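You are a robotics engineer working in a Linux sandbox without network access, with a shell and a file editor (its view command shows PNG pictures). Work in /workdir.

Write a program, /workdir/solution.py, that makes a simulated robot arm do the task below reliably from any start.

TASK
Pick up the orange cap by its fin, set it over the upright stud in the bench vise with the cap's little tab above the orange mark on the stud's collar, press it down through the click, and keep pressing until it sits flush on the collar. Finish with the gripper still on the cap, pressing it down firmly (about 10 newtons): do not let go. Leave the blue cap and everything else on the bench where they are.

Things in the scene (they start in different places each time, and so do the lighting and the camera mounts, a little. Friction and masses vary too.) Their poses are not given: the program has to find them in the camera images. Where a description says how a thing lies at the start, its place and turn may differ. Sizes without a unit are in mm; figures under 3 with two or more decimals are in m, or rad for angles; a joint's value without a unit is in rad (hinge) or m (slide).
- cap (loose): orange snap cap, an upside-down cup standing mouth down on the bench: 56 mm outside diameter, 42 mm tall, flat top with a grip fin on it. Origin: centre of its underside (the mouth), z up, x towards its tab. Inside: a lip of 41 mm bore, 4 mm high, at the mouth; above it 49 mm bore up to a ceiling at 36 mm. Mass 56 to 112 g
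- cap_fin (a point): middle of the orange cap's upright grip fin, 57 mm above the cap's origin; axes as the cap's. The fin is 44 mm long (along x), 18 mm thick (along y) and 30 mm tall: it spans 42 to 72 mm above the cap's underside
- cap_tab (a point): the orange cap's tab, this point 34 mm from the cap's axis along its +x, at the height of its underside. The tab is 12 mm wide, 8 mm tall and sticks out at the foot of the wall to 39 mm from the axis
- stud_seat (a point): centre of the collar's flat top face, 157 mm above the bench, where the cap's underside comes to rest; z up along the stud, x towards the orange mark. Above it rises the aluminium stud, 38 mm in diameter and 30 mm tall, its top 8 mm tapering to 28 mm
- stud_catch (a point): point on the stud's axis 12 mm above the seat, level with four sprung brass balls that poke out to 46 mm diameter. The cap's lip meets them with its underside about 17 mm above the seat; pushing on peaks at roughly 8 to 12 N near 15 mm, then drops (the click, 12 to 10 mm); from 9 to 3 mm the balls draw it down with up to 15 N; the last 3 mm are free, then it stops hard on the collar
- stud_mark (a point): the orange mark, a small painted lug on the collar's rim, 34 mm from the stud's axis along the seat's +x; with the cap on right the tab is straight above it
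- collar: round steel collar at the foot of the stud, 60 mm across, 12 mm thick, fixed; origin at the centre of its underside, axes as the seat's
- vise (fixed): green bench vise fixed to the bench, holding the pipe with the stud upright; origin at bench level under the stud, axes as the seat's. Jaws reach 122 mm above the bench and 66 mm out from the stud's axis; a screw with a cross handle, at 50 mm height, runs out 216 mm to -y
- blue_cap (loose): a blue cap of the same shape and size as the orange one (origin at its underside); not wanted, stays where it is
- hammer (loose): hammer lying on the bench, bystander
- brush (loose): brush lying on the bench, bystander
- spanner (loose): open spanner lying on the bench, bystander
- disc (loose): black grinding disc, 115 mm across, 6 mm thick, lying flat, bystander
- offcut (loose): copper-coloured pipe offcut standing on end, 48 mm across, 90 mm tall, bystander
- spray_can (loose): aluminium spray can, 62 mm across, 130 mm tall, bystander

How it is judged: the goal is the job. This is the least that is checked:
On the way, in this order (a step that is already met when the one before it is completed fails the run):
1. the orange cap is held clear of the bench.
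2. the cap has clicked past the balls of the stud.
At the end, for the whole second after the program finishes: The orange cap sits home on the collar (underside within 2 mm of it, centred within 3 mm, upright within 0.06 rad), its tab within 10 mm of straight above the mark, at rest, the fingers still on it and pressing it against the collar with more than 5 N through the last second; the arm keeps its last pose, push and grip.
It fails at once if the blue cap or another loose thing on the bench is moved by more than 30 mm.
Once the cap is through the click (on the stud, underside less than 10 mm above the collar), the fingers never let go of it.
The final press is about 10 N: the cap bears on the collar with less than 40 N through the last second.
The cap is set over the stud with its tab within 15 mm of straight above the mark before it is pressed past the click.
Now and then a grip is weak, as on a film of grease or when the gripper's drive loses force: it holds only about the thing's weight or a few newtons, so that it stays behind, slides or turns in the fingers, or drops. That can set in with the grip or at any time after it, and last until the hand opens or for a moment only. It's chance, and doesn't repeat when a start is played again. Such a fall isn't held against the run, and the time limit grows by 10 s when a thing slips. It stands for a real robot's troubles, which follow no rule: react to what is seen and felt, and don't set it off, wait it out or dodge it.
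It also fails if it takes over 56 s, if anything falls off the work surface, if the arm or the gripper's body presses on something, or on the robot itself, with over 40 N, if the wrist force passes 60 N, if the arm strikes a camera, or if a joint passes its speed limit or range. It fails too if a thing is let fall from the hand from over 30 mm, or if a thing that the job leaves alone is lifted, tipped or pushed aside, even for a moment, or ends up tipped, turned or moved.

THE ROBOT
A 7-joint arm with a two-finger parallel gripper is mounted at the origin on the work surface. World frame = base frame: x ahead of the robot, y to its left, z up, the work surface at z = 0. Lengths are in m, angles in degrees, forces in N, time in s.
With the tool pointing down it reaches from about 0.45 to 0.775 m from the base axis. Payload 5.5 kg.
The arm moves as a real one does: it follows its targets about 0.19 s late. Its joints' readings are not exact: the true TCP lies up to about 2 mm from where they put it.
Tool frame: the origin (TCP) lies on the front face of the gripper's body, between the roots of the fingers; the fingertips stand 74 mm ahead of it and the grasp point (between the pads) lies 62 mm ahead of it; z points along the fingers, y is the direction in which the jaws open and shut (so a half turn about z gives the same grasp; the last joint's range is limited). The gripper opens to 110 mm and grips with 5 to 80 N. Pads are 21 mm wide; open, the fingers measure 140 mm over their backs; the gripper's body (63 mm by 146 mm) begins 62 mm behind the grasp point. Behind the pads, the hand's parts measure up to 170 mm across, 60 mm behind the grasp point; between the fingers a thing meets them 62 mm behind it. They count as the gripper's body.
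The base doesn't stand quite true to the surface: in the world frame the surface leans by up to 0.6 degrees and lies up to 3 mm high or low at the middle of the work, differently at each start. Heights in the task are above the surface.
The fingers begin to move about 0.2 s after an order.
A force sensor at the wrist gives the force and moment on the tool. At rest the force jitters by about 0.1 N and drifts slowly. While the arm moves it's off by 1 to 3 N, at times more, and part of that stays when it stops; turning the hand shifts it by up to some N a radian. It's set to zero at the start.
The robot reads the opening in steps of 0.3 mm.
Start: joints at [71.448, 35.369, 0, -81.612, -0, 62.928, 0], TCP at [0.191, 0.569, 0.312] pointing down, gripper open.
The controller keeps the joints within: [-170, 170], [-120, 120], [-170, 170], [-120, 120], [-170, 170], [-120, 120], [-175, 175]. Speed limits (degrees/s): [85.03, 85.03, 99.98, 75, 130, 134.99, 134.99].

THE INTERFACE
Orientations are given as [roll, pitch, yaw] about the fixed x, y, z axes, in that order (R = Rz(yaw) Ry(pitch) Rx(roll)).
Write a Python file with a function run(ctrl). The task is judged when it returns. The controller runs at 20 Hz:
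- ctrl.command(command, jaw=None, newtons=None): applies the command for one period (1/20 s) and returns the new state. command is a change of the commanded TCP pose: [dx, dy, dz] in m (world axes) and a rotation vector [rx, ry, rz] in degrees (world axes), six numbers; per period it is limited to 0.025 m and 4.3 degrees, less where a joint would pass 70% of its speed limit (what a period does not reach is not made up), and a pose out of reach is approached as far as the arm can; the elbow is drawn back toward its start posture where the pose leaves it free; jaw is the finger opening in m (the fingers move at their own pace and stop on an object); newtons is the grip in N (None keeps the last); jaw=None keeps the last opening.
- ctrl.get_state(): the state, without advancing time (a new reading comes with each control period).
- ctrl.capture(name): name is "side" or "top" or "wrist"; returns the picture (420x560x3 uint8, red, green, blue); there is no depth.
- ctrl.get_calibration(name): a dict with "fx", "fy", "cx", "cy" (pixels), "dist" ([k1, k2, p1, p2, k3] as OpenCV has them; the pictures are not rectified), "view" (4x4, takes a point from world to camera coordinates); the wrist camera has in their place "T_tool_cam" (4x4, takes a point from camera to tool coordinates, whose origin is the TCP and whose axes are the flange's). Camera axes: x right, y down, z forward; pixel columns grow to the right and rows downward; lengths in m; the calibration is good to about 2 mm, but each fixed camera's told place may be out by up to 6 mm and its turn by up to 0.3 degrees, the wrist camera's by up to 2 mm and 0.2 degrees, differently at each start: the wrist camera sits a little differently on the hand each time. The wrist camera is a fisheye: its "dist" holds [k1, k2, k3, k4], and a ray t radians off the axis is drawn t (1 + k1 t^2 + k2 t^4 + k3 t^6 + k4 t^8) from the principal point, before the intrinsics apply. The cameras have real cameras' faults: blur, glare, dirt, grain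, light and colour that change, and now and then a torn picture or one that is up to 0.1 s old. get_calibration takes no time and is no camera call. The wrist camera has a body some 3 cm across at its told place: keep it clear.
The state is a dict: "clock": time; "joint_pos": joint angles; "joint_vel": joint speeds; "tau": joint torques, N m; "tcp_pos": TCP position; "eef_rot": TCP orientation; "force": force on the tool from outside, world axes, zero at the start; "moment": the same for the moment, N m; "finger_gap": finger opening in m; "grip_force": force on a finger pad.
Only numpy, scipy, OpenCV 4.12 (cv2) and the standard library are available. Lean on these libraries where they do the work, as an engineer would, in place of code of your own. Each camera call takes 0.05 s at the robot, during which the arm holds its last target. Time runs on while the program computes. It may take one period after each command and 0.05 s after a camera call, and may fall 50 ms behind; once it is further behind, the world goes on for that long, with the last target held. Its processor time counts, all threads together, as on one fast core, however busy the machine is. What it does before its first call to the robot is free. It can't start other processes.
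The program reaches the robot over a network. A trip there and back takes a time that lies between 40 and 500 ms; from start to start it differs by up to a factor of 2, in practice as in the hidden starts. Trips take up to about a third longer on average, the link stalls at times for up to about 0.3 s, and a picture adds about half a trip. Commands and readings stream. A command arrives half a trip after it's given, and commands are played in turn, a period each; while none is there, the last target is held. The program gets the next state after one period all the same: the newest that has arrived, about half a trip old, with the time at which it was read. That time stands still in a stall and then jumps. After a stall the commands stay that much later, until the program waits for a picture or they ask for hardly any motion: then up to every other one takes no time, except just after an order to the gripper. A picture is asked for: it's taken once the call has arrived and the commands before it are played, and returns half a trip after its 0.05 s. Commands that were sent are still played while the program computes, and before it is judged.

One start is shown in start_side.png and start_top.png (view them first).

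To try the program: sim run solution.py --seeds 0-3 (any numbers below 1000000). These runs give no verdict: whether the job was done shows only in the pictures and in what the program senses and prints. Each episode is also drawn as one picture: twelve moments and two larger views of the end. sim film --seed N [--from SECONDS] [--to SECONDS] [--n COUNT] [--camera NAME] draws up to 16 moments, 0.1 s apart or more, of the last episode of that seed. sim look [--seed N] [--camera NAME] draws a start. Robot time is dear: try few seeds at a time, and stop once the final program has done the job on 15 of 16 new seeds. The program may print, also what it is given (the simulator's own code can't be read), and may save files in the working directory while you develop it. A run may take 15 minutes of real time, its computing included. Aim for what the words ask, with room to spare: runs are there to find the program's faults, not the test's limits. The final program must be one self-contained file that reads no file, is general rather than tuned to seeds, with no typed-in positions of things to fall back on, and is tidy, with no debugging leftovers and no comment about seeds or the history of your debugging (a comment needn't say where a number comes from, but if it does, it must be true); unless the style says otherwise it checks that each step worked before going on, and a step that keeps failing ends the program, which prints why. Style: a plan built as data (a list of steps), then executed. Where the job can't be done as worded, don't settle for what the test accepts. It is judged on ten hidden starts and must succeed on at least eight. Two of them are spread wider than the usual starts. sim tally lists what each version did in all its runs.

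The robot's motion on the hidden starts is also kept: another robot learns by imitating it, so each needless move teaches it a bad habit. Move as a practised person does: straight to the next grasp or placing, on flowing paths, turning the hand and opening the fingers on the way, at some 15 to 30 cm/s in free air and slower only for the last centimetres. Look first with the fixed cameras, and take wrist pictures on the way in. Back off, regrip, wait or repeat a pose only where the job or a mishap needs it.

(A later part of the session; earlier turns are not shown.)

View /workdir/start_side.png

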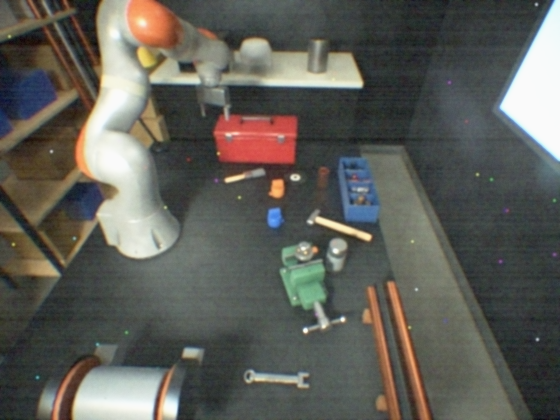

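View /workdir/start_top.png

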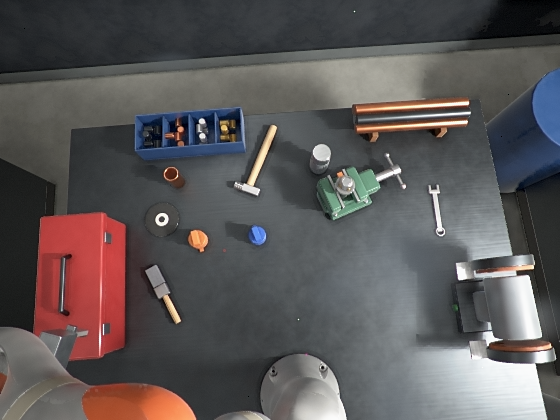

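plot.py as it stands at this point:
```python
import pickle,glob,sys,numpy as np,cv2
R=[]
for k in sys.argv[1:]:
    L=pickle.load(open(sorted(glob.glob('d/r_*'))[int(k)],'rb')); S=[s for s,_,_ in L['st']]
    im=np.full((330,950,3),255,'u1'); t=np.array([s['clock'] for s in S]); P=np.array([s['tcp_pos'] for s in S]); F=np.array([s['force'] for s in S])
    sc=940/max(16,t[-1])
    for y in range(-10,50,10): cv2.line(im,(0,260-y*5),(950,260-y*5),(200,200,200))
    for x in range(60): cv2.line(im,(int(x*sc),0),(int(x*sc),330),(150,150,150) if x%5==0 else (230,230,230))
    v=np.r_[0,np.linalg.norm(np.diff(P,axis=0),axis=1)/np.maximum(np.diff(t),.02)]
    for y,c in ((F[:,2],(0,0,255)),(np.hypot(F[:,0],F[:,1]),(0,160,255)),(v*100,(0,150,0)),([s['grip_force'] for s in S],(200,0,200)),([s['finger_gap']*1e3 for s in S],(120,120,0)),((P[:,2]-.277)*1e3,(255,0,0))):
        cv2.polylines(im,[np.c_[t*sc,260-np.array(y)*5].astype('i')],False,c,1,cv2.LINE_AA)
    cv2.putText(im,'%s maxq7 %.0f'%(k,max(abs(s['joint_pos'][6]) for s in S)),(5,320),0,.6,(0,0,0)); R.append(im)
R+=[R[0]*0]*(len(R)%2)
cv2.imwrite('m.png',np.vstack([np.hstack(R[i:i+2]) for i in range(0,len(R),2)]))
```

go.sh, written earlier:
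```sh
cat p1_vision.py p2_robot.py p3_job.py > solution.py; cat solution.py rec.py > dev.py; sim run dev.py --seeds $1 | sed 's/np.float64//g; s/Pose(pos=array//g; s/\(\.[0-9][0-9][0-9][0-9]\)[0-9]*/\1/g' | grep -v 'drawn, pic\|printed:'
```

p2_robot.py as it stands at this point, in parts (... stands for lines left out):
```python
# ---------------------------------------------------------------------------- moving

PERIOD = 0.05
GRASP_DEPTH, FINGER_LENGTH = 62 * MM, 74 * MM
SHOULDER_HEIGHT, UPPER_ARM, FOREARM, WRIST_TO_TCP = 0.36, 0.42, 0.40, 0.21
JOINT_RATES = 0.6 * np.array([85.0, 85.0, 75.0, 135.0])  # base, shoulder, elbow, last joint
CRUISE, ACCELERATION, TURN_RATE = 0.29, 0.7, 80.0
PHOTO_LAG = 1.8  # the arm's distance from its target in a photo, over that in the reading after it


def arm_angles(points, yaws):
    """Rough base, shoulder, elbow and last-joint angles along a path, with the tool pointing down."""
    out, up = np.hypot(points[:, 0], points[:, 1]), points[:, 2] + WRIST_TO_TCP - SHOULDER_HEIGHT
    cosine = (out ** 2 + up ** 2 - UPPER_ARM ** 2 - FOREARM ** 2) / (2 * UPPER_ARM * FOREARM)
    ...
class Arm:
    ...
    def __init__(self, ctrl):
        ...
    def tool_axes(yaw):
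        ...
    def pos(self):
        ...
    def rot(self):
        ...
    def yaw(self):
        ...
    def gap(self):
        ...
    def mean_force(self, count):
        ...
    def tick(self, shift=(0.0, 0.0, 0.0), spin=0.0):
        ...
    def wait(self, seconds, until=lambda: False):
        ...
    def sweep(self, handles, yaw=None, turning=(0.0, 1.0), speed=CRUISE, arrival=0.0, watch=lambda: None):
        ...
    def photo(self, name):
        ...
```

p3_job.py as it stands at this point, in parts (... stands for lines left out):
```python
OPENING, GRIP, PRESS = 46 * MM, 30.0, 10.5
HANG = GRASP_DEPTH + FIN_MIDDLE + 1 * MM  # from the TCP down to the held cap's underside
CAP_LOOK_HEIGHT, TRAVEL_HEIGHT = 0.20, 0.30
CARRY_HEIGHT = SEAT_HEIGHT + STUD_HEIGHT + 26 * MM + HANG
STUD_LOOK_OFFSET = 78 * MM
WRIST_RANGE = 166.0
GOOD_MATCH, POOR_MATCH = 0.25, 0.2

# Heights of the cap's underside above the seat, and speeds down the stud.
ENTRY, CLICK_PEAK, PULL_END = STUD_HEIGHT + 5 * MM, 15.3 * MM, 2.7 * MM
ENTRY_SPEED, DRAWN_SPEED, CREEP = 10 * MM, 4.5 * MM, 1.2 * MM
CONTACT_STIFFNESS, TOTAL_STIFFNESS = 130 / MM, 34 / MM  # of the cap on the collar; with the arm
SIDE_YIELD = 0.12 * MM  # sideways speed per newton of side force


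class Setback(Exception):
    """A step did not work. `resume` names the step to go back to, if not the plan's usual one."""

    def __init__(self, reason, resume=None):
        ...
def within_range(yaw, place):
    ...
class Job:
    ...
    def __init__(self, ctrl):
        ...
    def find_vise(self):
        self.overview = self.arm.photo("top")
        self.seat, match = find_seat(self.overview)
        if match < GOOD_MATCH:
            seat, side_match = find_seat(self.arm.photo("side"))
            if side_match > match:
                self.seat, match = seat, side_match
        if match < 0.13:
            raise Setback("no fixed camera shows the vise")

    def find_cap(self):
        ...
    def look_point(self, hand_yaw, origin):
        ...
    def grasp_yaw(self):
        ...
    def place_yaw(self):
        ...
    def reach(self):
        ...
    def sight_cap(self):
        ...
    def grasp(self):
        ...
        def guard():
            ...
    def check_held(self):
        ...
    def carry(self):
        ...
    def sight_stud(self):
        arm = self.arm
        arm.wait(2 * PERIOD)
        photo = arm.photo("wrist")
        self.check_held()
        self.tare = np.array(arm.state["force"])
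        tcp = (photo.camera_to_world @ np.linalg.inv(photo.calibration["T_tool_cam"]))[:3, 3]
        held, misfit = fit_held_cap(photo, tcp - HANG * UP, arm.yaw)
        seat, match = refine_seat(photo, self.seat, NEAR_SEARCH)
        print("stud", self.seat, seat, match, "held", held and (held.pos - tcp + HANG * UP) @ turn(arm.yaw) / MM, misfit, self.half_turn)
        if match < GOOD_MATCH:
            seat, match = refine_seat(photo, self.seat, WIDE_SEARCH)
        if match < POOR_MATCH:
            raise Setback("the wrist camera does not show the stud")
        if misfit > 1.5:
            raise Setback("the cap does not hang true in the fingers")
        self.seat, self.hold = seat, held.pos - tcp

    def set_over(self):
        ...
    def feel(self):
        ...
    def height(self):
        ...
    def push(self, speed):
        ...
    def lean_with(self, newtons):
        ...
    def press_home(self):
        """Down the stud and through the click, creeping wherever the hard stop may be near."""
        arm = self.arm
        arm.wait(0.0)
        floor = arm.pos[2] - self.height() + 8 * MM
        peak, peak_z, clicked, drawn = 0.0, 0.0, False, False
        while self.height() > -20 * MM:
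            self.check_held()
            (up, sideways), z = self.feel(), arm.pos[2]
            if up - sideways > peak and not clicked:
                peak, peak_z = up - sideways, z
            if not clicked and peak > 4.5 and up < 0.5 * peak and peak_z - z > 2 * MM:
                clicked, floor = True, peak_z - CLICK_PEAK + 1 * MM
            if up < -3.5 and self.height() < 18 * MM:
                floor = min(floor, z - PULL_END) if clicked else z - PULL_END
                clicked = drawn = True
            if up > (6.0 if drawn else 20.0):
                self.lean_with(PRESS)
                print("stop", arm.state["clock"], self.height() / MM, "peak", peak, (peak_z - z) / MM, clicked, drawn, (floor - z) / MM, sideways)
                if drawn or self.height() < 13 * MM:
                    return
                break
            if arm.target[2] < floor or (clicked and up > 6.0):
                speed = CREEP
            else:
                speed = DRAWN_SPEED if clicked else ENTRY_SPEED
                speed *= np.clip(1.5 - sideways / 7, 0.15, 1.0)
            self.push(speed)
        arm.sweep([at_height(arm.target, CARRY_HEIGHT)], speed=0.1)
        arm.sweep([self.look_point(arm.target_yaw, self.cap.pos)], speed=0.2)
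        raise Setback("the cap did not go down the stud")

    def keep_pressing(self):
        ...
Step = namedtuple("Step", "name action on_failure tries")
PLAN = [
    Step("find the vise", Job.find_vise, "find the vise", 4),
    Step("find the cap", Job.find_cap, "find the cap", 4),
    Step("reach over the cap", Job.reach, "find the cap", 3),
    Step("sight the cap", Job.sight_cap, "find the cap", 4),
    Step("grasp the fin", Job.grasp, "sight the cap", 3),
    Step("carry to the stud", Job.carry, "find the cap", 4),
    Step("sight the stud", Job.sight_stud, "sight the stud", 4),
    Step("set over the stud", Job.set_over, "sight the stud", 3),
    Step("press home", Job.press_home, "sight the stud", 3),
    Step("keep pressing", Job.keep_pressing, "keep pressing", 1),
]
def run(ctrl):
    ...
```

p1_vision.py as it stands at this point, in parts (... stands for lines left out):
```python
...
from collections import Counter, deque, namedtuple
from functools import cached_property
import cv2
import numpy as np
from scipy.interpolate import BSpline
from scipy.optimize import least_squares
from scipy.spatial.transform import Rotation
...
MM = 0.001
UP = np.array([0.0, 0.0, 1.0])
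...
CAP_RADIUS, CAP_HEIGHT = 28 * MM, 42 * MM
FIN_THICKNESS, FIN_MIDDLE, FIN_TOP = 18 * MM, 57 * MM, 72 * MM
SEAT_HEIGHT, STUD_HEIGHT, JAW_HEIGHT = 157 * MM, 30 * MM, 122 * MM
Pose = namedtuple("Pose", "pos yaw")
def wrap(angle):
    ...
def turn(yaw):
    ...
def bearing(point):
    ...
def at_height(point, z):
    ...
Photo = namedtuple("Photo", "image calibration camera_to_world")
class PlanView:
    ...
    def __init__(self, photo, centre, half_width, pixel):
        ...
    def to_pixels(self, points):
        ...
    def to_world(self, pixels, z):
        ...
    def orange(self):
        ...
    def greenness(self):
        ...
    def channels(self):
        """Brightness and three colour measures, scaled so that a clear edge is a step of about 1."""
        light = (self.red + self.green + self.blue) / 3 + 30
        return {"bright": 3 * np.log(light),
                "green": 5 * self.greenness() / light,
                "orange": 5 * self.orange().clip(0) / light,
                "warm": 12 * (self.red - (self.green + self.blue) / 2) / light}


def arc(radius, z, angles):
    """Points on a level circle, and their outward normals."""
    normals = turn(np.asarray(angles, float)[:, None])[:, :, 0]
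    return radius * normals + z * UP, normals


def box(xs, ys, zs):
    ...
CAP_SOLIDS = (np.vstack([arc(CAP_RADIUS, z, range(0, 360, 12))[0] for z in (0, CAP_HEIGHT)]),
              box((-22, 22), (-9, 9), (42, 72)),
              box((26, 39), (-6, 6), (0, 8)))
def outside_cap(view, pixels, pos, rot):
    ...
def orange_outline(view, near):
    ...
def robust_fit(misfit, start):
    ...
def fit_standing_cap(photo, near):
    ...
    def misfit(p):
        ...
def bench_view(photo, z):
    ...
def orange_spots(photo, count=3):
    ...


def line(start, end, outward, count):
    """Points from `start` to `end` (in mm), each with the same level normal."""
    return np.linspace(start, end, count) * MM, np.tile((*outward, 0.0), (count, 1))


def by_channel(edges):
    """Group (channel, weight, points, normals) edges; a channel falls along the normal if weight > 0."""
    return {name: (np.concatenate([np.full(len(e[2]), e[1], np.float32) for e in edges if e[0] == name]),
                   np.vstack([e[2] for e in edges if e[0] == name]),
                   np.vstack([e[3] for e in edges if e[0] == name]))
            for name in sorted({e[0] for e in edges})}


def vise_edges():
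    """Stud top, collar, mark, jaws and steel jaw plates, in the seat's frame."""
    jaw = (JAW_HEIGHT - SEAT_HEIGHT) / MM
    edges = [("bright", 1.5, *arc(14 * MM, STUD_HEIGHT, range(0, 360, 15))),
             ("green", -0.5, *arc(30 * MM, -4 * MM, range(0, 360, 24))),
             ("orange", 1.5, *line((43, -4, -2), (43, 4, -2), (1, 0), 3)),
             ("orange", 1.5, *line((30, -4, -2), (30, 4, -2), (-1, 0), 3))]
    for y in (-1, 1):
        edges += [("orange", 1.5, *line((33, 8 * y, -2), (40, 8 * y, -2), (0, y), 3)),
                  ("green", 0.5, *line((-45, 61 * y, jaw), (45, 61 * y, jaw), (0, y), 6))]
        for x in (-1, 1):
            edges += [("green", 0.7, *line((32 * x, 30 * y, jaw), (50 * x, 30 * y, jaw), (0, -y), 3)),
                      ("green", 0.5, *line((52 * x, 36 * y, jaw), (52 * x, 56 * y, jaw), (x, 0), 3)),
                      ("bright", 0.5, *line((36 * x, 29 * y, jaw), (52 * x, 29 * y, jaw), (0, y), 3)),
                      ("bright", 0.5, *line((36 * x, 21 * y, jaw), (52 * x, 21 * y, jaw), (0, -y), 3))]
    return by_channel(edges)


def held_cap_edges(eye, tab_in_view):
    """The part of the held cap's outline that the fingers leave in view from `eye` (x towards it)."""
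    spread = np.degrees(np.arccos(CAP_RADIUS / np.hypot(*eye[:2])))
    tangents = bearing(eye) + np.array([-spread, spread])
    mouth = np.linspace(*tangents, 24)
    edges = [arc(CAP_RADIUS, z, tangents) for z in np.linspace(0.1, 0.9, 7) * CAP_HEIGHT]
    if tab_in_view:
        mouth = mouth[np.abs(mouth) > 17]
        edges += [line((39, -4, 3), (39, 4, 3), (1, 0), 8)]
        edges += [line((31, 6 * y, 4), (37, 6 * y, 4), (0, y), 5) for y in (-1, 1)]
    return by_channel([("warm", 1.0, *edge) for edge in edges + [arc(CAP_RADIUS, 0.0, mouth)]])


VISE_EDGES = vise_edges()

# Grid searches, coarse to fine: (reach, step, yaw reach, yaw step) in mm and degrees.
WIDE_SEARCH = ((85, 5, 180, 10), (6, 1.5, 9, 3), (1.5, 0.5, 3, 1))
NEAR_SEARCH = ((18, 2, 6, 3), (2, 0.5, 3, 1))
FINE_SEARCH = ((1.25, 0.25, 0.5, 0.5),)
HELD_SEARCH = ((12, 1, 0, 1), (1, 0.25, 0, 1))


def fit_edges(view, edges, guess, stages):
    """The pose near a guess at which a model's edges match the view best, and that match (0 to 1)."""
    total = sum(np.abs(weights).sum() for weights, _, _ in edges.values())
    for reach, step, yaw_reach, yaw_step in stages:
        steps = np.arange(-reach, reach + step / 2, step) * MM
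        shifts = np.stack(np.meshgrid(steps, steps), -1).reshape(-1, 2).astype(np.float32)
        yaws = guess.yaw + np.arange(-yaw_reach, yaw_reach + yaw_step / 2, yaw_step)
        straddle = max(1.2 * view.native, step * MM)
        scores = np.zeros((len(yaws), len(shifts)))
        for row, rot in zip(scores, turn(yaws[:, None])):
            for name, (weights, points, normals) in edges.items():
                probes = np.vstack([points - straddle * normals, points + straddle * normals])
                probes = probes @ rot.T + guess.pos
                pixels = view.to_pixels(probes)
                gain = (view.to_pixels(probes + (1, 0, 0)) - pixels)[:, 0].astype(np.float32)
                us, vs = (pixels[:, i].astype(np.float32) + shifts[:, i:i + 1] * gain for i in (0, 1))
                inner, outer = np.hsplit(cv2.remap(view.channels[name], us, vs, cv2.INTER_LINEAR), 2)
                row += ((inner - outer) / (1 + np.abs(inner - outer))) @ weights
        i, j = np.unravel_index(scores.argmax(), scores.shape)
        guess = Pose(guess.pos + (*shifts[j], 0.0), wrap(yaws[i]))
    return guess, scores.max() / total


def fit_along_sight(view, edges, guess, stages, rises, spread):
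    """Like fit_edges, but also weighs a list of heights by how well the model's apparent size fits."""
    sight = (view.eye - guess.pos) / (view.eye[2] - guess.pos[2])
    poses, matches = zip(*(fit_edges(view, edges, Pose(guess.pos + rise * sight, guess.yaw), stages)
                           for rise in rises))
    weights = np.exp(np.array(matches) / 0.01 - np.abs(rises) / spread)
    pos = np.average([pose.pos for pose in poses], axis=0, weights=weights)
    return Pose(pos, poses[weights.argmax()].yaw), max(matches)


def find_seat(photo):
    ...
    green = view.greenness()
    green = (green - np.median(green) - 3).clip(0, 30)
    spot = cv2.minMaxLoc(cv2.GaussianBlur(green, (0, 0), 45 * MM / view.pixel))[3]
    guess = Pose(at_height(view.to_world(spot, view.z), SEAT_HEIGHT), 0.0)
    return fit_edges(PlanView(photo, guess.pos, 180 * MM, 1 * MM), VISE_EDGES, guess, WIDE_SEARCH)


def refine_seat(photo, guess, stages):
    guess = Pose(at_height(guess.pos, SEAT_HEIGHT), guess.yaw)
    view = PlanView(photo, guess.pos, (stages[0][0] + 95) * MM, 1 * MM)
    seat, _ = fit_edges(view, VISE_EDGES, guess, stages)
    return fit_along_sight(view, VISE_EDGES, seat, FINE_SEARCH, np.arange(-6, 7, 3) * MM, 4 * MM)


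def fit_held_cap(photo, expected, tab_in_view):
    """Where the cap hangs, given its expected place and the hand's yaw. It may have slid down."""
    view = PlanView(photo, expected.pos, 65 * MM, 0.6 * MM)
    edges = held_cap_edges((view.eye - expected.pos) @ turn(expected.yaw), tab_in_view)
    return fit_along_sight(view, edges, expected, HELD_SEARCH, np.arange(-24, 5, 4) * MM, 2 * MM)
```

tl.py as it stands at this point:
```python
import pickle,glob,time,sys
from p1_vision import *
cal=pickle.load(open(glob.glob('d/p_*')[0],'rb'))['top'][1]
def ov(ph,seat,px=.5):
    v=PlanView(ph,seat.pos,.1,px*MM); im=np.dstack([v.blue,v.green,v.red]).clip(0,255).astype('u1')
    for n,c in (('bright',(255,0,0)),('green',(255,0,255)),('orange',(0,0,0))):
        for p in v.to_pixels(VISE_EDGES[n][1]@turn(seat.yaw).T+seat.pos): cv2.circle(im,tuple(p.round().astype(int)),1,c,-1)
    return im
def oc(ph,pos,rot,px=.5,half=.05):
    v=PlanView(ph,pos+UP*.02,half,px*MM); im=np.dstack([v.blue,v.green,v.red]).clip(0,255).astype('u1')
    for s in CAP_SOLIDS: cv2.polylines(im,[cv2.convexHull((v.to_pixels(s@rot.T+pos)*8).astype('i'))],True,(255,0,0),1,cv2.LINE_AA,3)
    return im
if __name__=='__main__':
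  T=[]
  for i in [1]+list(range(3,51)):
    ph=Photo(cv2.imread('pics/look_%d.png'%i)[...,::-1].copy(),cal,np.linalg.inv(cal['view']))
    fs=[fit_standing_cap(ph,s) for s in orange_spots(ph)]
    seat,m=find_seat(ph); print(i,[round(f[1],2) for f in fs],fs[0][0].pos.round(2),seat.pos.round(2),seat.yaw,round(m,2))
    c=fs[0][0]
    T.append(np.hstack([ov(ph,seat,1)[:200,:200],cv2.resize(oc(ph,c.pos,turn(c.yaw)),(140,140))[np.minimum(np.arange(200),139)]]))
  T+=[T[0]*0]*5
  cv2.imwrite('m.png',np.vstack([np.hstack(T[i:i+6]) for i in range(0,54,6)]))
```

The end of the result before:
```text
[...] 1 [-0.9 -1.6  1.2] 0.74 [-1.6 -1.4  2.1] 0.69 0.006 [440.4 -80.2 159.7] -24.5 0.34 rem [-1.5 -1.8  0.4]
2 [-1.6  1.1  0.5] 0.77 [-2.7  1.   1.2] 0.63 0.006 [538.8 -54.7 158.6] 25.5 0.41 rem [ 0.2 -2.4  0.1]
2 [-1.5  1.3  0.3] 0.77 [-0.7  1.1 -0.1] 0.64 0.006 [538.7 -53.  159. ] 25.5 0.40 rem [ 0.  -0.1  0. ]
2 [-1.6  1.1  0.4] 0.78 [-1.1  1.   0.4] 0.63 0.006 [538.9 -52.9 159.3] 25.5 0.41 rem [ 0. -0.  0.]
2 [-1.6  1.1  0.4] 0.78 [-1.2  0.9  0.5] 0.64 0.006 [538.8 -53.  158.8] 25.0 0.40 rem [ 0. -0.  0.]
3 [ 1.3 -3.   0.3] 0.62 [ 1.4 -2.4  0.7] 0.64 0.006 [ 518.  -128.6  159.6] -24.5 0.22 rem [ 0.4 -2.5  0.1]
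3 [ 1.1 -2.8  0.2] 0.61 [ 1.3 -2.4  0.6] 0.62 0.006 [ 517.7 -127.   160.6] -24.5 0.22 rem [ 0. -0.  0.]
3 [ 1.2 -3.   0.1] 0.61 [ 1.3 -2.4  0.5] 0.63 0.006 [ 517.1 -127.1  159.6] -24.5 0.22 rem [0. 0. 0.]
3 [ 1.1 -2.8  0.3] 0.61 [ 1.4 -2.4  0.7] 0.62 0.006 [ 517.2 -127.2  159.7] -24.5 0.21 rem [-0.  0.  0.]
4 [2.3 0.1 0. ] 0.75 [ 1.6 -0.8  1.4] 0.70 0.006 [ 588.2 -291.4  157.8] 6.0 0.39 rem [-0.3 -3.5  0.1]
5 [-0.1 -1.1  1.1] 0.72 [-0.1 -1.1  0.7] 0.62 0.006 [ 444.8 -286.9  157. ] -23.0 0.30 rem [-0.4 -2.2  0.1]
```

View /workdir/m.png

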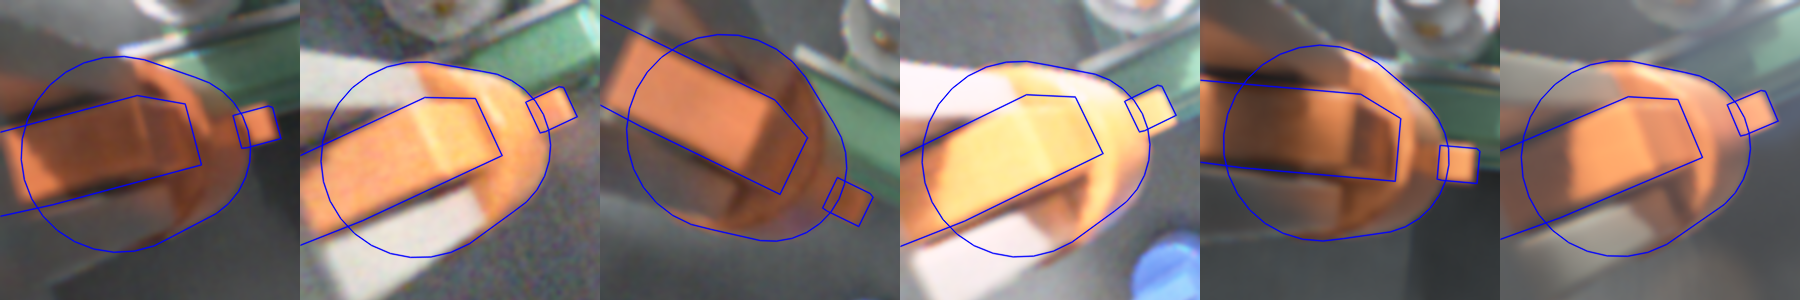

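```bash
cd /workdir; python3 - <<'E'
s=open('p2_robot.py').read().replace("PHOTO_LAG = 1.8","PHOTO_LAG = 2.3"); open('p2_robot.py','w').write(s)
s=open('p3_job.py').read()
s=s.replace("held, misfit = fit_held_cap(photo, tcp - HANG * UP, arm.yaw)","held, held_match = fit_held_cap(photo, Pose(tcp - HANG * UP, arm.yaw), self.half_turn == 0)")
s=s.replace("/ MM, misfit, self.half_turn","/ MM, held_match, self.half_turn")
s=s.replace("        if misfit > 1.5:\n            raise Setback(\"the cap does not hang","        if held_match < 0.4:\n            raise Setback(\"the cap does not hang")
s=s.replace("        if match < GOOD_MATCH:\n            seat, match = refine","        if match < 0.2:\n            seat, match = refine").replace("0.25, 0.2\n","0.25, 0.16\n")
s=s.replace("15.3 * MM","15.7 * MM").replace("self.height() + 8 * MM","self.height() + 5 * MM").replace("130 / MM, 34 / MM","130 / MM, 27 / MM").replace("= 10 * MM, 4.5","= 12 * MM, 4.5")
open('p3_job.py','w').write(s)
E
bash go.sh 7-14; python3 plot.py -8 -7 -6 -5 -4 -3 -2 -1
```

View /workdir/m.png

```text
seed 7: ran (15.87 s, 0.1 s of it while the program computed)
  peaks (forces smoothed over 0.04 s; joint_speed as a share of its limit): {'wrist_N': 15.4, 'joint_speed': 0.58}
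    cap ([0.5644, 0.3182, 0.        ]), yaw=(-114.2238)) ([0.5671, 0.3189, 0.        ]), yaw=(-114.3750)) 0.3061
    stud ([ 0.5535, -0.122 ,  0.157 ]), yaw=(-17.0)) ([ 0.5566, -0.1219,  0.1584]), yaw=(-15.5)) 0.3850 held [ 3.3103 -0.0206  0.7840] 0.7701 0.0
    stop 14.0083 -4.3914 peak 15.7415 15.3498 True True 0.4945 1.3147
    The cap is home and pressed with 9.2 N.
    /workdir/d/r_1799222681543.pkl
seed 8: ran (14.98 s, 0.12 s of it while the program computed)
  peaks (forces smoothed over 0.04 s; joint_speed as a share of its limit): {'wrist_N': 15.05, 'joint_speed': 0.53}
    cap ([ 0.6768, -0.0017,  0.        ]), yaw=(-70.8819)) ([0.6740 , 0.0009, 0.        ]), yaw=(-66.2371)) 0.3267
    stud ([ 0.5205, -0.0545,  0.157 ]), yaw=(17.0)) ([ 0.5219, -0.0523,  0.1590]), yaw=(18.0)) 0.3702 held [ 2.4135 -0.0840  0.9528] 0.7662 0.0
    stop 13.15 -0.9286 peak 15.3783 15.3673 True True 0.6673 0.6471
    The cap is home and pressed with 11.2 N.
    /workdir/d/r_1799222680254.pkl
seed 9: ran (34.93 s, 0.57 s of it while the program computed)
  peaks (forces smoothed over 0.04 s; joint_speed as a share of its limit): {'wrist_N': 2.79, 'joint_speed': 0.55}
    cap ([0.5072, 0.0978, 0.        ]), yaw=(135.7184)) ([0.5009, 0.0921, 0.        ]), yaw=(135.2460)) 0.4878
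    stud ([ 0.558 , -0.2185,  0.157 ]), yaw=(178.0)) ([ 0.5649, -0.2104,  0.1571]), yaw=(-178.5)) 0.0564 held [ 0.0319 -1.1660  0.6679] 0.6690 180.0
    32.0 s, press home: the cap did not go down the stud
    stud ([ 0.4674, -0.1414,  0.1571]), yaw=(-149.5)) ([ 0.4566, -0.1206,  0.1561]), yaw=(-153.0)) 0.0802 held [ 0.0528 -0.8825  0.1292] 0.7301 180.0
    32.3 s, sight the stud: the wrist camera does not show the stud
    stud ([ 0.4674, -0.1414,  0.1571]), yaw=(-149.5)) ([ 0.4552, -0.1228,  0.1560]), yaw=(-159.0)) 0.0805 held [ 0.0739 -0.8626  0.2024] 0.7341 180.0
    32.7 s, sight the stud: the wrist camera does not show the stud
    stud ([ 0.4674, -0.1414,  0.1571]), yaw=(-149.5)) ([ 0.4551, -0.1229 ,  0.1562]), yaw=(-159.0)) 0.0779 held [ 0.0537 -0.8810  0.1321] 0.7326 180.0
    33.1 s, sight the stud: the wrist camera does not show the stud
    stud ([ 0.4674, -0.1414,  0.1571]), yaw=(-149.5)) ([ 0.4553, -0.1234,  0.1562]), yaw=(-159.0)) 0.0785 held [ 0.0606 -0.8785  0.1783] 0.7283 180.0
    33.5 s, sight the stud: the wrist camera does not show the stud
    Stopping: 'sight the stud' keeps failing.
    /workdir/d/r_1799222690055.pkl
seed 10: ran (14.58 s, 0.12 s of it while the program computed)
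  peaks (forces smoothed over 0.04 s; joint_speed as a share of its limit): {'wrist_N': 13.55, 'joint_speed': 0.35}
    cap ([0.4151, 0.2682, 0.        ]), yaw=(12.4016)) ([0.4120, 0.2666, 0.        ]), yaw=(14.5972)) 0.4769
    stud ([ 0.593 , -0.2285,  0.157 ]), yaw=(-20.0)) ([ 0.5955, -0.2275,  0.1592]), yaw=(-20.5)) 0.4290 held [ 3.4053 -0.0132  1.0301] 0.7705 0.0
    stop 12.4083 -4.4846 peak 11.3270 15.9493 True True 0.2864 0.9699
    The cap is home and pressed with 9.3 N.
    /workdir/d/r_1799222680065.pkl
seed 11: ran (14.56 s, 0.17 s of it while the program computed)
  peaks (forces smoothed over 0.04 s; joint_speed as a share of its limit): {'wrist_N': 13.93, 'joint_speed': 0.57}
    cap ([0.5665, 0.1586, 0.        ]), yaw=(-89.0935)) ([0.5726, 0.1587, 0.        ]), yaw=(-89.3284)) 0.2958
    stud ([ 0.3865, -0.248 ,  0.157 ]), yaw=(-27.0)) ([ 0.3852, -0.2468,  0.1576]), yaw=(-26.5)) 0.3761 held [ 2.1122 -0.9276  0.8175] 0.6843 0.0
    stop 12.75 0.4056 peak 11.9369 15.6160 True True 0.1238 1.8143
    The cap is home and pressed with 10.8 N.
    /workdir/d/r_1799222691305.pkl
seed 12: ran (13.81 s, 0.1 s of it while the program computed)
  peaks (forces smoothed over 0.04 s; joint_speed as a share of its limit): {'wrist_N': 13.8, 'joint_speed': 0.37}
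    cap ([0.5655, 0.3283, 0.        ]), yaw=(-17.8348)) ([0.5641 , 0.3243, 0.        ]), yaw=(-19.7066)) 0.5081
    stud ([ 0.525, -0.014,  0.157]), yaw=(-18.0)) ([ 0.5265, -0.0186,  0.1601]), yaw=(-17.5)) 0.4177 held [2.3715 0.2510 0.3532] 0.7749 0.0
    stop 11.9833 -1.7383 peak 14.0530 15.6220 True True 0.6754 1.4273
    The cap is home and pressed with 10.6 N.
    /workdir/d/r_1799222690481.pkl
seed 13: ran (15.53 s, 0.12 s of it while the program computed)
  peaks (forces smoothed over 0.04 s; joint_speed as a share of its limit): {'wrist_N': 14.68, 'joint_speed': 0.58}
    cap ([0.4943, 0.1992  , 0.        ]), yaw=(146.1129)) ([0.4912, 0.1950, 0.        ]), yaw=(146.6500)) 0.3623
    stud ([ 0.582 , -0.1435,  0.157 ]), yaw=(13.0)) ([ 0.5802, -0.1446,  0.1570]), yaw=(13.0)) 0.2641 held [ 1.0060 -1.2484  0.3064] 0.7723 0.0
    stop 13.6167 -1.0245 peak 9.5634 14.5982 True True -0.1017 1.3542
    The cap is home and pressed with 9.3 N.
    /workdir/d/r_1799222693563.pkl
seed 14: ran (14.95 s, 0.09 s of it while the program computed)
  peaks (forces smoothed over 0.04 s; joint_speed as a share of its limit): {'wrist_N': 15.24, 'joint_speed': 0.56}
    cap ([0.6050, 0.1425, 0.        ]), yaw=(-56.8433)) ([0.6073, 0.1355, 0.        ]), yaw=(-55.6845)) 0.4172
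    stud ([ 0.5985, -0.1295,  0.157 ]), yaw=(21.0)) ([ 0.6008, -0.1360,  0.1591]), yaw=(21.5)) 0.3310 held [ 0.0791 -0.1978  0.5892] 0.7625 0.0
    stop 12.6583 -0.7222 peak 14.5012 15.0180 True True 0.3180 2.2490
    The cap is home and pressed with 9.3 N.
    /workdir/d/r_1799222700972.pkl
8 run
```

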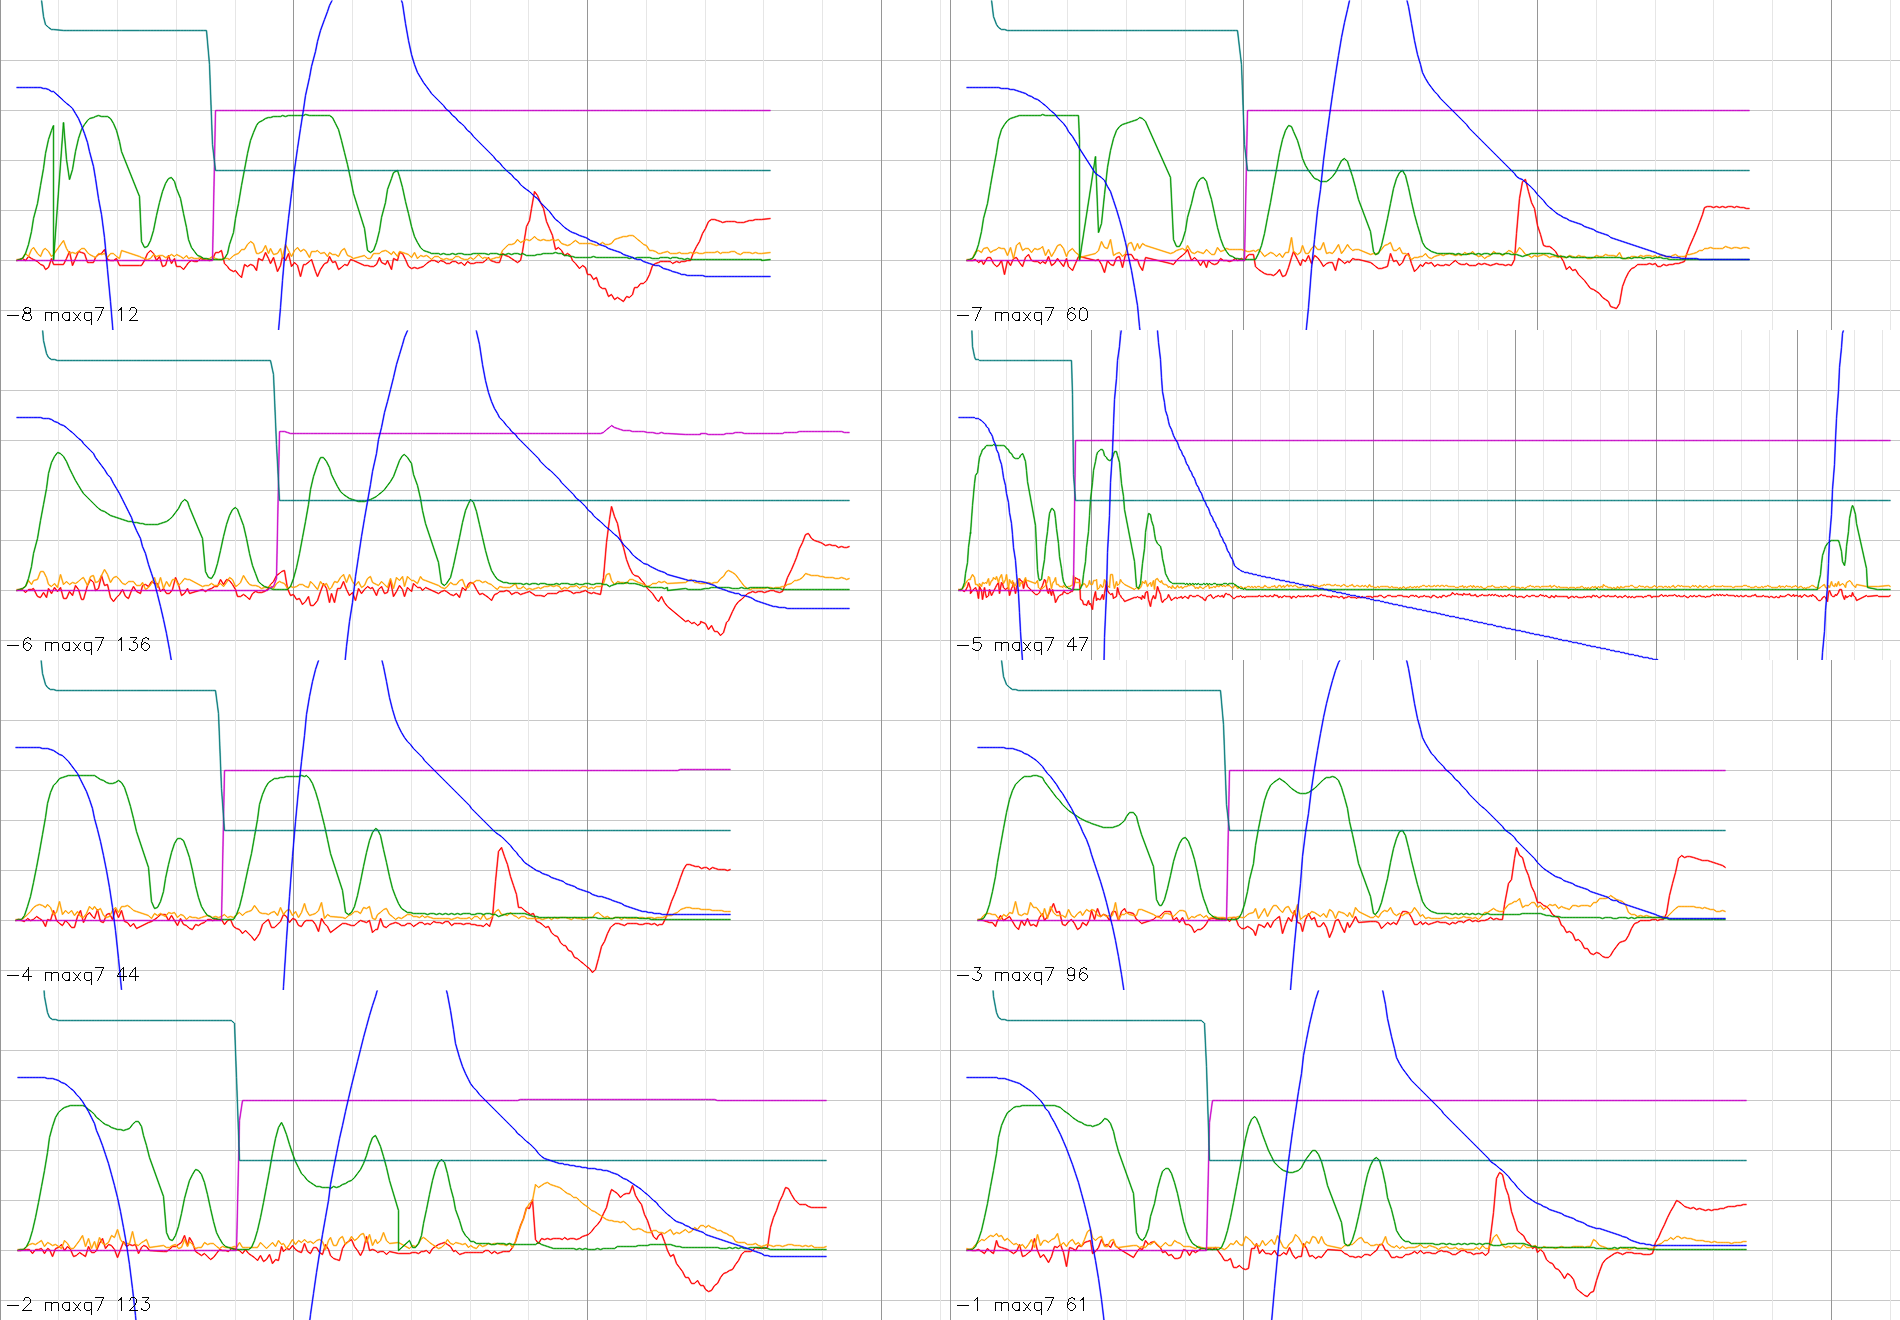

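```bash
cd /workdir; cat > tc.py <<'E'
import pickle,glob,sys
from tl import *
np.set_printoptions(precision=2,suppress=True)
def parts(ph,pose):
    v=PlanView(ph,pose.pos,.1,1*MM)
    return np.array([fit_edges(v,{n:e},pose,((0,.5,0,1),))[1] for n,e in VISE_EDGES.items()])
F=sorted(glob.glob('d/r_*'));L=pickle.load(open(F[-5],'rb')); R=[]
for p in L['photos'][:4]:
    ph=Photo(*p[1])
    if p[0]!='wrist': s,m=find_seat(ph)
    elif p[3][2]>.3: s,m=refine_seat(ph,s,WIDE_SEARCH)
    else: continue
    print(p[0],s,m,parts(ph,s)); R.append(np.vstack([ph.image[...,::-1],cv2.resize(ov(ph,s),(560,560))]))
cv2.imwrite('m.png',np.hstack(R))
for f in F:
    L=pickle.load(open(f,'rb')); top=Photo(*L['photos'][0][1]); s,m=find_seat(top); o=['top',round(m,2),parts(top,s)]
    for p in [p for p in L['photos'] if p[0]=='wrist' and p[3][2]>.3][:1]:
        ph=Photo(*p[1]); s2,m=refine_seat(ph,s,NEAR_SEARCH); s3,m3=refine_seat(ph,s,WIDE_SEARCH); s4,m4=refine_seat(ph,Pose(s.pos+(0,-.13,0),0),WIDE_SEARCH); o+=['wrist',round(m,2),parts(ph,s2),'wide',round(np.linalg.norm(s3.pos-s2.pos)*1e3),'false',round(m4,2),parts(ph,s4)]
    print(*o)
for f in sorted(glob.glob('d/q_*')):
    L=pickle.load(open(f,'rb')); o=[]
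    for n in ('top','side'):
        im,c=L[n]; ph=Photo(im,c,np.linalg.inv(c['view'])); s,m=find_seat(ph); o+=[n,s.pos[:2],s.yaw,round(m,2),parts(ph,s)]
    print(*o)
E
python3 tc.py
```

View /workdir/m.png

```text
top Pose(pos=array([ 0.56, -0.22,  0.16]), yaw=np.float64(178.0)) 0.25823661528782765 [0.31 0.04 0.45]
wrist Pose(pos=array([ 0.47, -0.14,  0.16]), yaw=np.float64(-149.5)) 0.1651485268409499 [0.18 0.   0.37]
wrist Pose(pos=array([ 0.55, -0.19,  0.16]), yaw=np.float64(-69.5)) 0.12496454698012888 [0.17 0.03 0.14]
top 0.37 [0.44 0.2  0.46] wrist 0.39 [0.44 0.11 0.66] wide 0 false 0.17 [0.11 0.02 0.55]
top 0.34 [0.38 0.24 0.39] wrist 0.34 [0.35 0.14 0.59] wide 0 false 0.17 [0.21 0.04 0.25]
top 0.39 [0.41 0.23 0.6 ] wrist 0.41 [0.45 0.18 0.66] wide 0 false 0.16 [ 0.22 -0.02  0.25]
top 0.44 [0.52 0.23 0.55] wrist 0.22 [0.2  0.1  0.34] wide 0 false 0.11 [0.12 0.01 0.19]
top 0.4 [0.51 0.2  0.44] wrist 0.39 [0.44 0.15 0.64] wide 0 false 0.11 [ 0.13 -0.01  0.22]
top 0.41 [0.53 0.18 0.45] wrist 0.3 [0.36 0.08 0.52] wide 0 false 0.14 [0.05 0.02 0.52]
top 0.4 [0.5  0.18 0.46] wrist 0.43 [0.47 0.21 0.65] wide 0 false 0.15 [0.08 0.01 0.54]
top 0.43 [0.52 0.21 0.49] wrist 0.37 [0.41 0.1  0.66] wide 0 false 0.12 [0.2  0.04 0.06]
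top 0.41 [0.52 0.19 0.44] wrist 0.39 [0.44 0.1  0.66] wide 0 false 0.12 [0.13 0.02 0.23]
top 0.26 [0.31 0.04 0.45] wrist 0.06 [0.1  0.02 0.  ] wide 119 false 0.13 [ 0.16 -0.    0.22]
top 0.34 [0.37 0.27 0.34] wrist 0.42 [0.49 0.09 0.67] wide 0 false 0.15 [0.04 0.03 0.64]
top 0.05 [ 0.08 -0.01  0.08] wrist 0.03 [0.05 0.02 0.  ] wide 97 false 0.21 [0.28 0.01 0.26]
top 0.43 [0.49 0.24 0.58] wrist 0.26 [0.24 0.09 0.59] wide 0 false 0.1 [0.18 0.   0.04]
top 0.44 [0.56 0.22 0.47] wrist 0.33 [0.35 0.09 0.62] wide 0 false 0.14 [0.22 0.02 0.11]
top [ 0.59 -0.23] -20.0 0.4 [0.5  0.18 0.46] side [ 0.59 -0.22] -21.0 0.29 [0.36 0.1  0.37]
top [ 0.53 -0.01] -18.0 0.34 [0.37 0.27 0.34] side [ 0.52 -0.01] -18.0 0.27 [0.4  0.08 0.26]
top [ 0.57 -0.11] -15.0 0.47 [0.59 0.21 0.53] side [ 0.57 -0.12] -15.0 0.24 [0.32 0.08 0.32]
top [ 0.59 -0.3 ] 8.0 0.37 [0.45 0.23 0.37] side [ 0.59 -0.29] 7.0 0.26 [0.34 0.13 0.25]
top [ 0.53 -0.23] 11.0 0.42 [0.48 0.24 0.51] side [ 0.54 -0.22] 11.0 0.25 [0.32 0.1  0.27]
top [ 0.42 -0.11] -25.0 0.49 [0.59 0.25 0.62] side [ 0.42 -0.12] -25.0 0.24 [0.33 0.1  0.26]
top [ 0.56 -0.22] 178.0 0.26 [0.31 0.04 0.45] side [ 0.57 -0.09] 4.0 0.25 [0.34 0.08 0.26]
top [ 0.31 -0.23] -110.0 0.05 [ 0.08 -0.01  0.08] side [ 0.39 -0.25] -27.0 0.27 [0.34 0.1  0.34]
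top [ 0.53 -0.21] -10.0 0.44 [0.56 0.16 0.54] side [ 0.53 -0.21] -11.0 0.24 [0.31 0.12 0.23]
top [ 0.69 -0.13] -166.0 0.14 [0.19 0.03 0.17] side [ 0.61 -0.17] -10.0 0.19 [0.36 0.02 0.  ]
top [ 0.65 -0.08] 19.0 0.43 [0.54 0.18 0.55] side [ 0.61 -0.08] 58.0 0.21 [ 0.34 -0.02  0.24]
```

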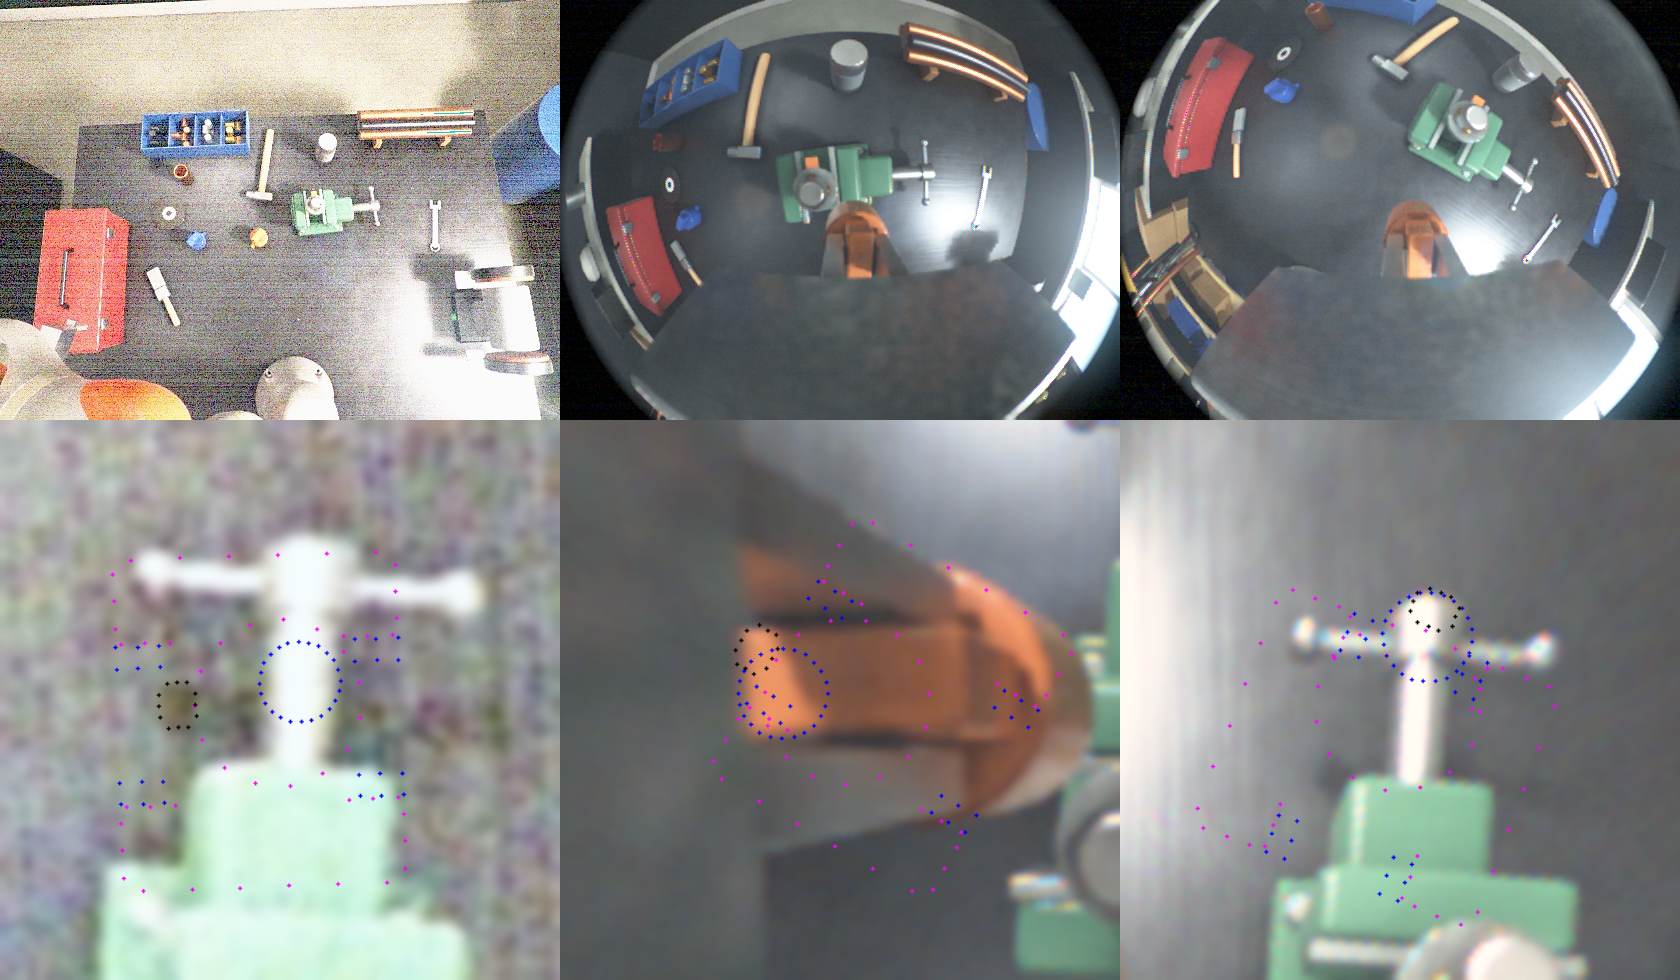

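```bash
cd /workdir; python3 - <<'E'
s=open('p1_vision.py').read()
s=s.replace('''def by_channel(edges):
    """Group (channel, weight, points, normals) edges; a channel falls along the normal if weight > 0."""
    return {name: (np.concatenate([np.full(len(e[2]), e[1], np.float32) for e in edges if e[0] == name]),
                   np.vstack([e[2] for e in edges if e[0] == name]),
                   np.vstack([e[3] for e in edges if e[0] == name]))
            for name in sorted({e[0] for e in edges})}
''','''# `edges` maps a channel to (weights, points, normals); it falls along the normal where weight > 0.
# `paint` is a channel and the points at which it must show.
Model = namedtuple("Model", "edges paint")


def by_channel(edges):
    """Group a list of (channel, weight, points, normals) as Model.edges has them."""
    return {name: (np.concatenate([np.full(len(e[2]), e[1], np.float32) for e in edges if e[0] == name]),
                   np.vstack([e[2] for e in edges if e[0] == name]),
                   np.vstack([e[3] for e in edges if e[0] == name]))
            for name in sorted({e[0] for e in edges})}
''')
s=s.replace("def vise_edges","def vise_model").replace("    return by_channel(edges)\n",'''    return Model(by_channel(edges), ("green", box((-42, -14, 14, 42), (-52, -40, 40, 52), (jaw,))))\n''')
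s=s.replace("def held_cap_edges","def held_cap_model").replace('''    return by_channel([("warm", 1.0, *edge) for edge in edges + [arc(CAP_RADIUS, 0.0, mouth)]])''','''    edges = [("warm", 1.0, *edge) for edge in edges + [arc(CAP_RADIUS, 0.0, mouth)]]
    return Model(by_channel(edges), ("warm", box((18, 24), (-8, 0, 8), (42,))))''')
s=s.replace("VISE_EDGES = vise_edges()","VISE = vise_model()").replace("VISE_EDGES","VISE").replace("edges = held_cap_edges(","model = held_cap_model(").replace("fit_along_sight(view, edges,","fit_along_sight(view, model,").replace("fit_edges(view, edges,","fit_edges(view, model,").replace("fit_edges","fit_model")
s=s.replace("for weights, _, _ in edges.values())","for weights, _, _ in model.edges.values())")
a=s.index("            for name, (weights, points, normals) in edges.items():"); b=s.index("        i, j = np.unravel")
s=s[:a]+'''            for name, (weights, points, normals) in model.edges.items():
                inner, outer = (view.sample(name, (points + way * normals) @ rot.T + guess.pos, shifts)
                                for way in (-straddle, straddle))
                row += ((inner - outer) / (1 + np.abs(inner - outer))) @ weights
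            name, points = model.paint
            painted = (view.sample(name, points @ rot.T + guess.pos, shifts) / 0.4).clip(0.2, 1)
            row *= painted.mean(1)
'''+s[b:]
s=s.replace('''"warm": 12 * (self.red - (self.green + self.blue) / 2) / light}
''','''"warm": 12 * (self.red - (self.green + self.blue) / 2) / light}

    def sample(self, channel, points, shifts):
        """A channel at world points (columns), for each of a list of level shifts of them (rows)."""
        pixels = self.to_pixels(points).astype(np.float32)
        gain = ((self.eye[2] - self.z) / (self.eye[2] - points[:, 2]) / self.pixel).astype(np.float32)
        us, vs = (pixels[:, i] + shifts[:, i:i + 1] * gain for i in (0, 1))
        return cv2.remap(self.channels[channel], us, vs, cv2.INTER_LINEAR)
''')
s=s.replace('''def refine_seat(photo, guess, stages):
    guess = Pose(at_height(guess.pos, SEAT_HEIGHT), guess.yaw)
    view = PlanView(photo, guess.pos, (stages[0][0] + 95) * MM, 1 * MM)
    seat, _ = fit_model(view, VISE, guess, stages)''','''def refine_seat(photo, guess):
    guess = Pose(at_height(guess.pos, SEAT_HEIGHT), guess.yaw)
    view = PlanView(photo, guess.pos, 115 * MM, 1 * MM)
    seat, _ = fit_model(view, VISE, guess, NEAR_SEARCH)''')
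open('p1_vision.py','w').write(s)
s=open('tl.py').read().replace("VISE_EDGES[n]","VISE.edges[n]"); open('tl.py','w').write(s)
s=open('th.py').read().replace(",NEAR_SEARCH",""); open('th.py','w').write(s)
E
cat > tc.py <<'E'
import pickle,glob,sys
from tl import *
np.set_printoptions(precision=3,suppress=True)
F=sorted(glob.glob('d/r_*'))
for f in F:
    L=pickle.load(open(f,'rb')); top=Photo(*L['photos'][0][1]); t=time.time(); s,m=find_seat(top); o=['top',round(m,2),round(time.time()-t,3)]
    for p in [p for p in L['photos'] if p[0]=='wrist' and p[3][2]>.3][:1]:
        ph=Photo(*p[1]); s2,m=refine_seat(ph,s); s3,m3=find_seat(ph); m4=max(refine_seat(ph,Pose(s.pos+d,s.yaw+y))[1] for d,y in (((0,-.13,0),180),((.04,0,0),0),((0,.04,0),0),((0,0,0),180),((0,0,0),40))); o+=['wrist',round(m,2),'wide',round(np.linalg.norm(s3.pos-s2.pos)*1e3),round(m3,2),'false',round(m4,2)]
    print(*o)
for f in sorted(glob.glob('d/q_*')):
    L=pickle.load(open(f,'rb')); o=[]; P=[Photo(L[n][0],L[n][1],np.linalg.inv(L[n][1]['view'])) for n in ('top','side')]
    for ph in P:
        s,m=find_seat(ph); o+=[s.pos[:2],s.yaw,round(m,2),[round(float(refine_seat(q,s)[1]),2) for q in P],'|']
    print(*o)
E
python3 tc.py;  python3 tl.py | awk '{print $1,$NF}' | tr '\n' ';'
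```

```text
top 0.37 0.094 wrist 0.26 wide 0 0.26 false 0.2
top 0.34 0.083 wrist 0.27 wide 2 0.26 false 0.2
top 0.39 0.087 wrist 0.35 wide 2 0.34 false 0.25
top 0.44 0.081 wrist 0.16 wide 2 0.15 false 0.1
top 0.4 0.08 wrist 0.27 wide 1 0.26 false 0.21
top 0.41 0.09 wrist 0.21 wide 0 0.21 false 0.15
top 0.4 0.084 wrist 0.38 wide 3 0.36 false 0.26
top 0.43 0.078 wrist 0.28 wide 2 0.27 false 0.19
top 0.41 0.079 wrist 0.33 wide 1 0.32 false 0.23
top 0.23 0.074 wrist 0.33 wide 2 0.33 false 0.21
top 0.34 0.077 wrist 0.34 wide 3 0.33 false 0.24
top 0.01 0.076 wrist 0.04 wide 86 0.28 false 0.04
top 0.43 0.077 wrist 0.16 wide 0 0.16 false 0.09
top 0.44 0.075 wrist 0.25 wide 3 0.23 false 0.15
[ 0.593 -0.229] -20.0 0.4 [0.4, 0.26] | [ 0.594 -0.222] -21.0 0.26 [0.4, 0.26] |
[ 0.525 -0.014] -18.0 0.34 [0.34, 0.23] | [ 0.52  -0.015] -18.0 0.23 [0.34, 0.23] |
[ 0.571 -0.107] -15.0 0.47 [0.47, 0.2] | [ 0.572 -0.114] -15.0 0.2 [0.47, 0.2] |
[ 0.589 -0.296] 8.0 0.37 [0.37, 0.24] | [ 0.59  -0.291] 7.0 0.24 [0.37, 0.24] |
[ 0.535 -0.226] 11.0 0.42 [0.42, 0.22] | [ 0.536 -0.217] 12.0 0.21 [0.42, 0.22] |
[ 0.42 -0.11] -25.0 0.49 [0.49, 0.2] | [ 0.418 -0.116] -26.0 0.19 [0.49, 0.2] |
[ 0.58  -0.082] 5.0 0.23 [0.23, 0.18] | [ 0.571 -0.087] 6.0 0.18 [0.23, 0.18] |
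[ 0.353 -0.165] -78.0 0.01 [0.01, 0.01] | [ 0.387 -0.249] -28.0 0.25 [0.01, 0.25] |
[ 0.531 -0.207] -10.0 0.43 [0.43, 0.21] | [ 0.535 -0.21 ] -11.0 0.21 [0.43, 0.21] |
[ 0.666 -0.13 ] 18.0 0.12 [0.12, 0.14] | [ 0.665 -0.129] 14.0 0.14 [0.12, 0.14] |
[ 0.651 -0.075] 19.0 0.43 [0.44, 0.14] | [ 0.646 -0.133] 71.0 0.15 [0.07, 0.15] |
1 0.4;3 0.4;4 0.44;5 0.37;6 0.34;7 0.41;8 0.41;9 0.26;10 0.39;11 0.02;12 0.33;13 0.42;14 0.36;15 0.4;16 0.36;17 0.35;18 0.16;19 0.49;20 0.47;21 0.35;22 0.45;23 0.41;24 0.43;25 0.43;26 0.44;27 0.38;28 0.45;29 0.38;30 0.43;31 0.42;32 0.4;33 0.45;34 0.39;35 0.41;36 0.42;37 0.12;38 0.37;39 0.35;40 0.43;41 0.42;42 0.41;43 0.46;44 0.37;45 0.23;46 0.46;47 0.42;48 0.42;49 0.37;50 0.44;
```

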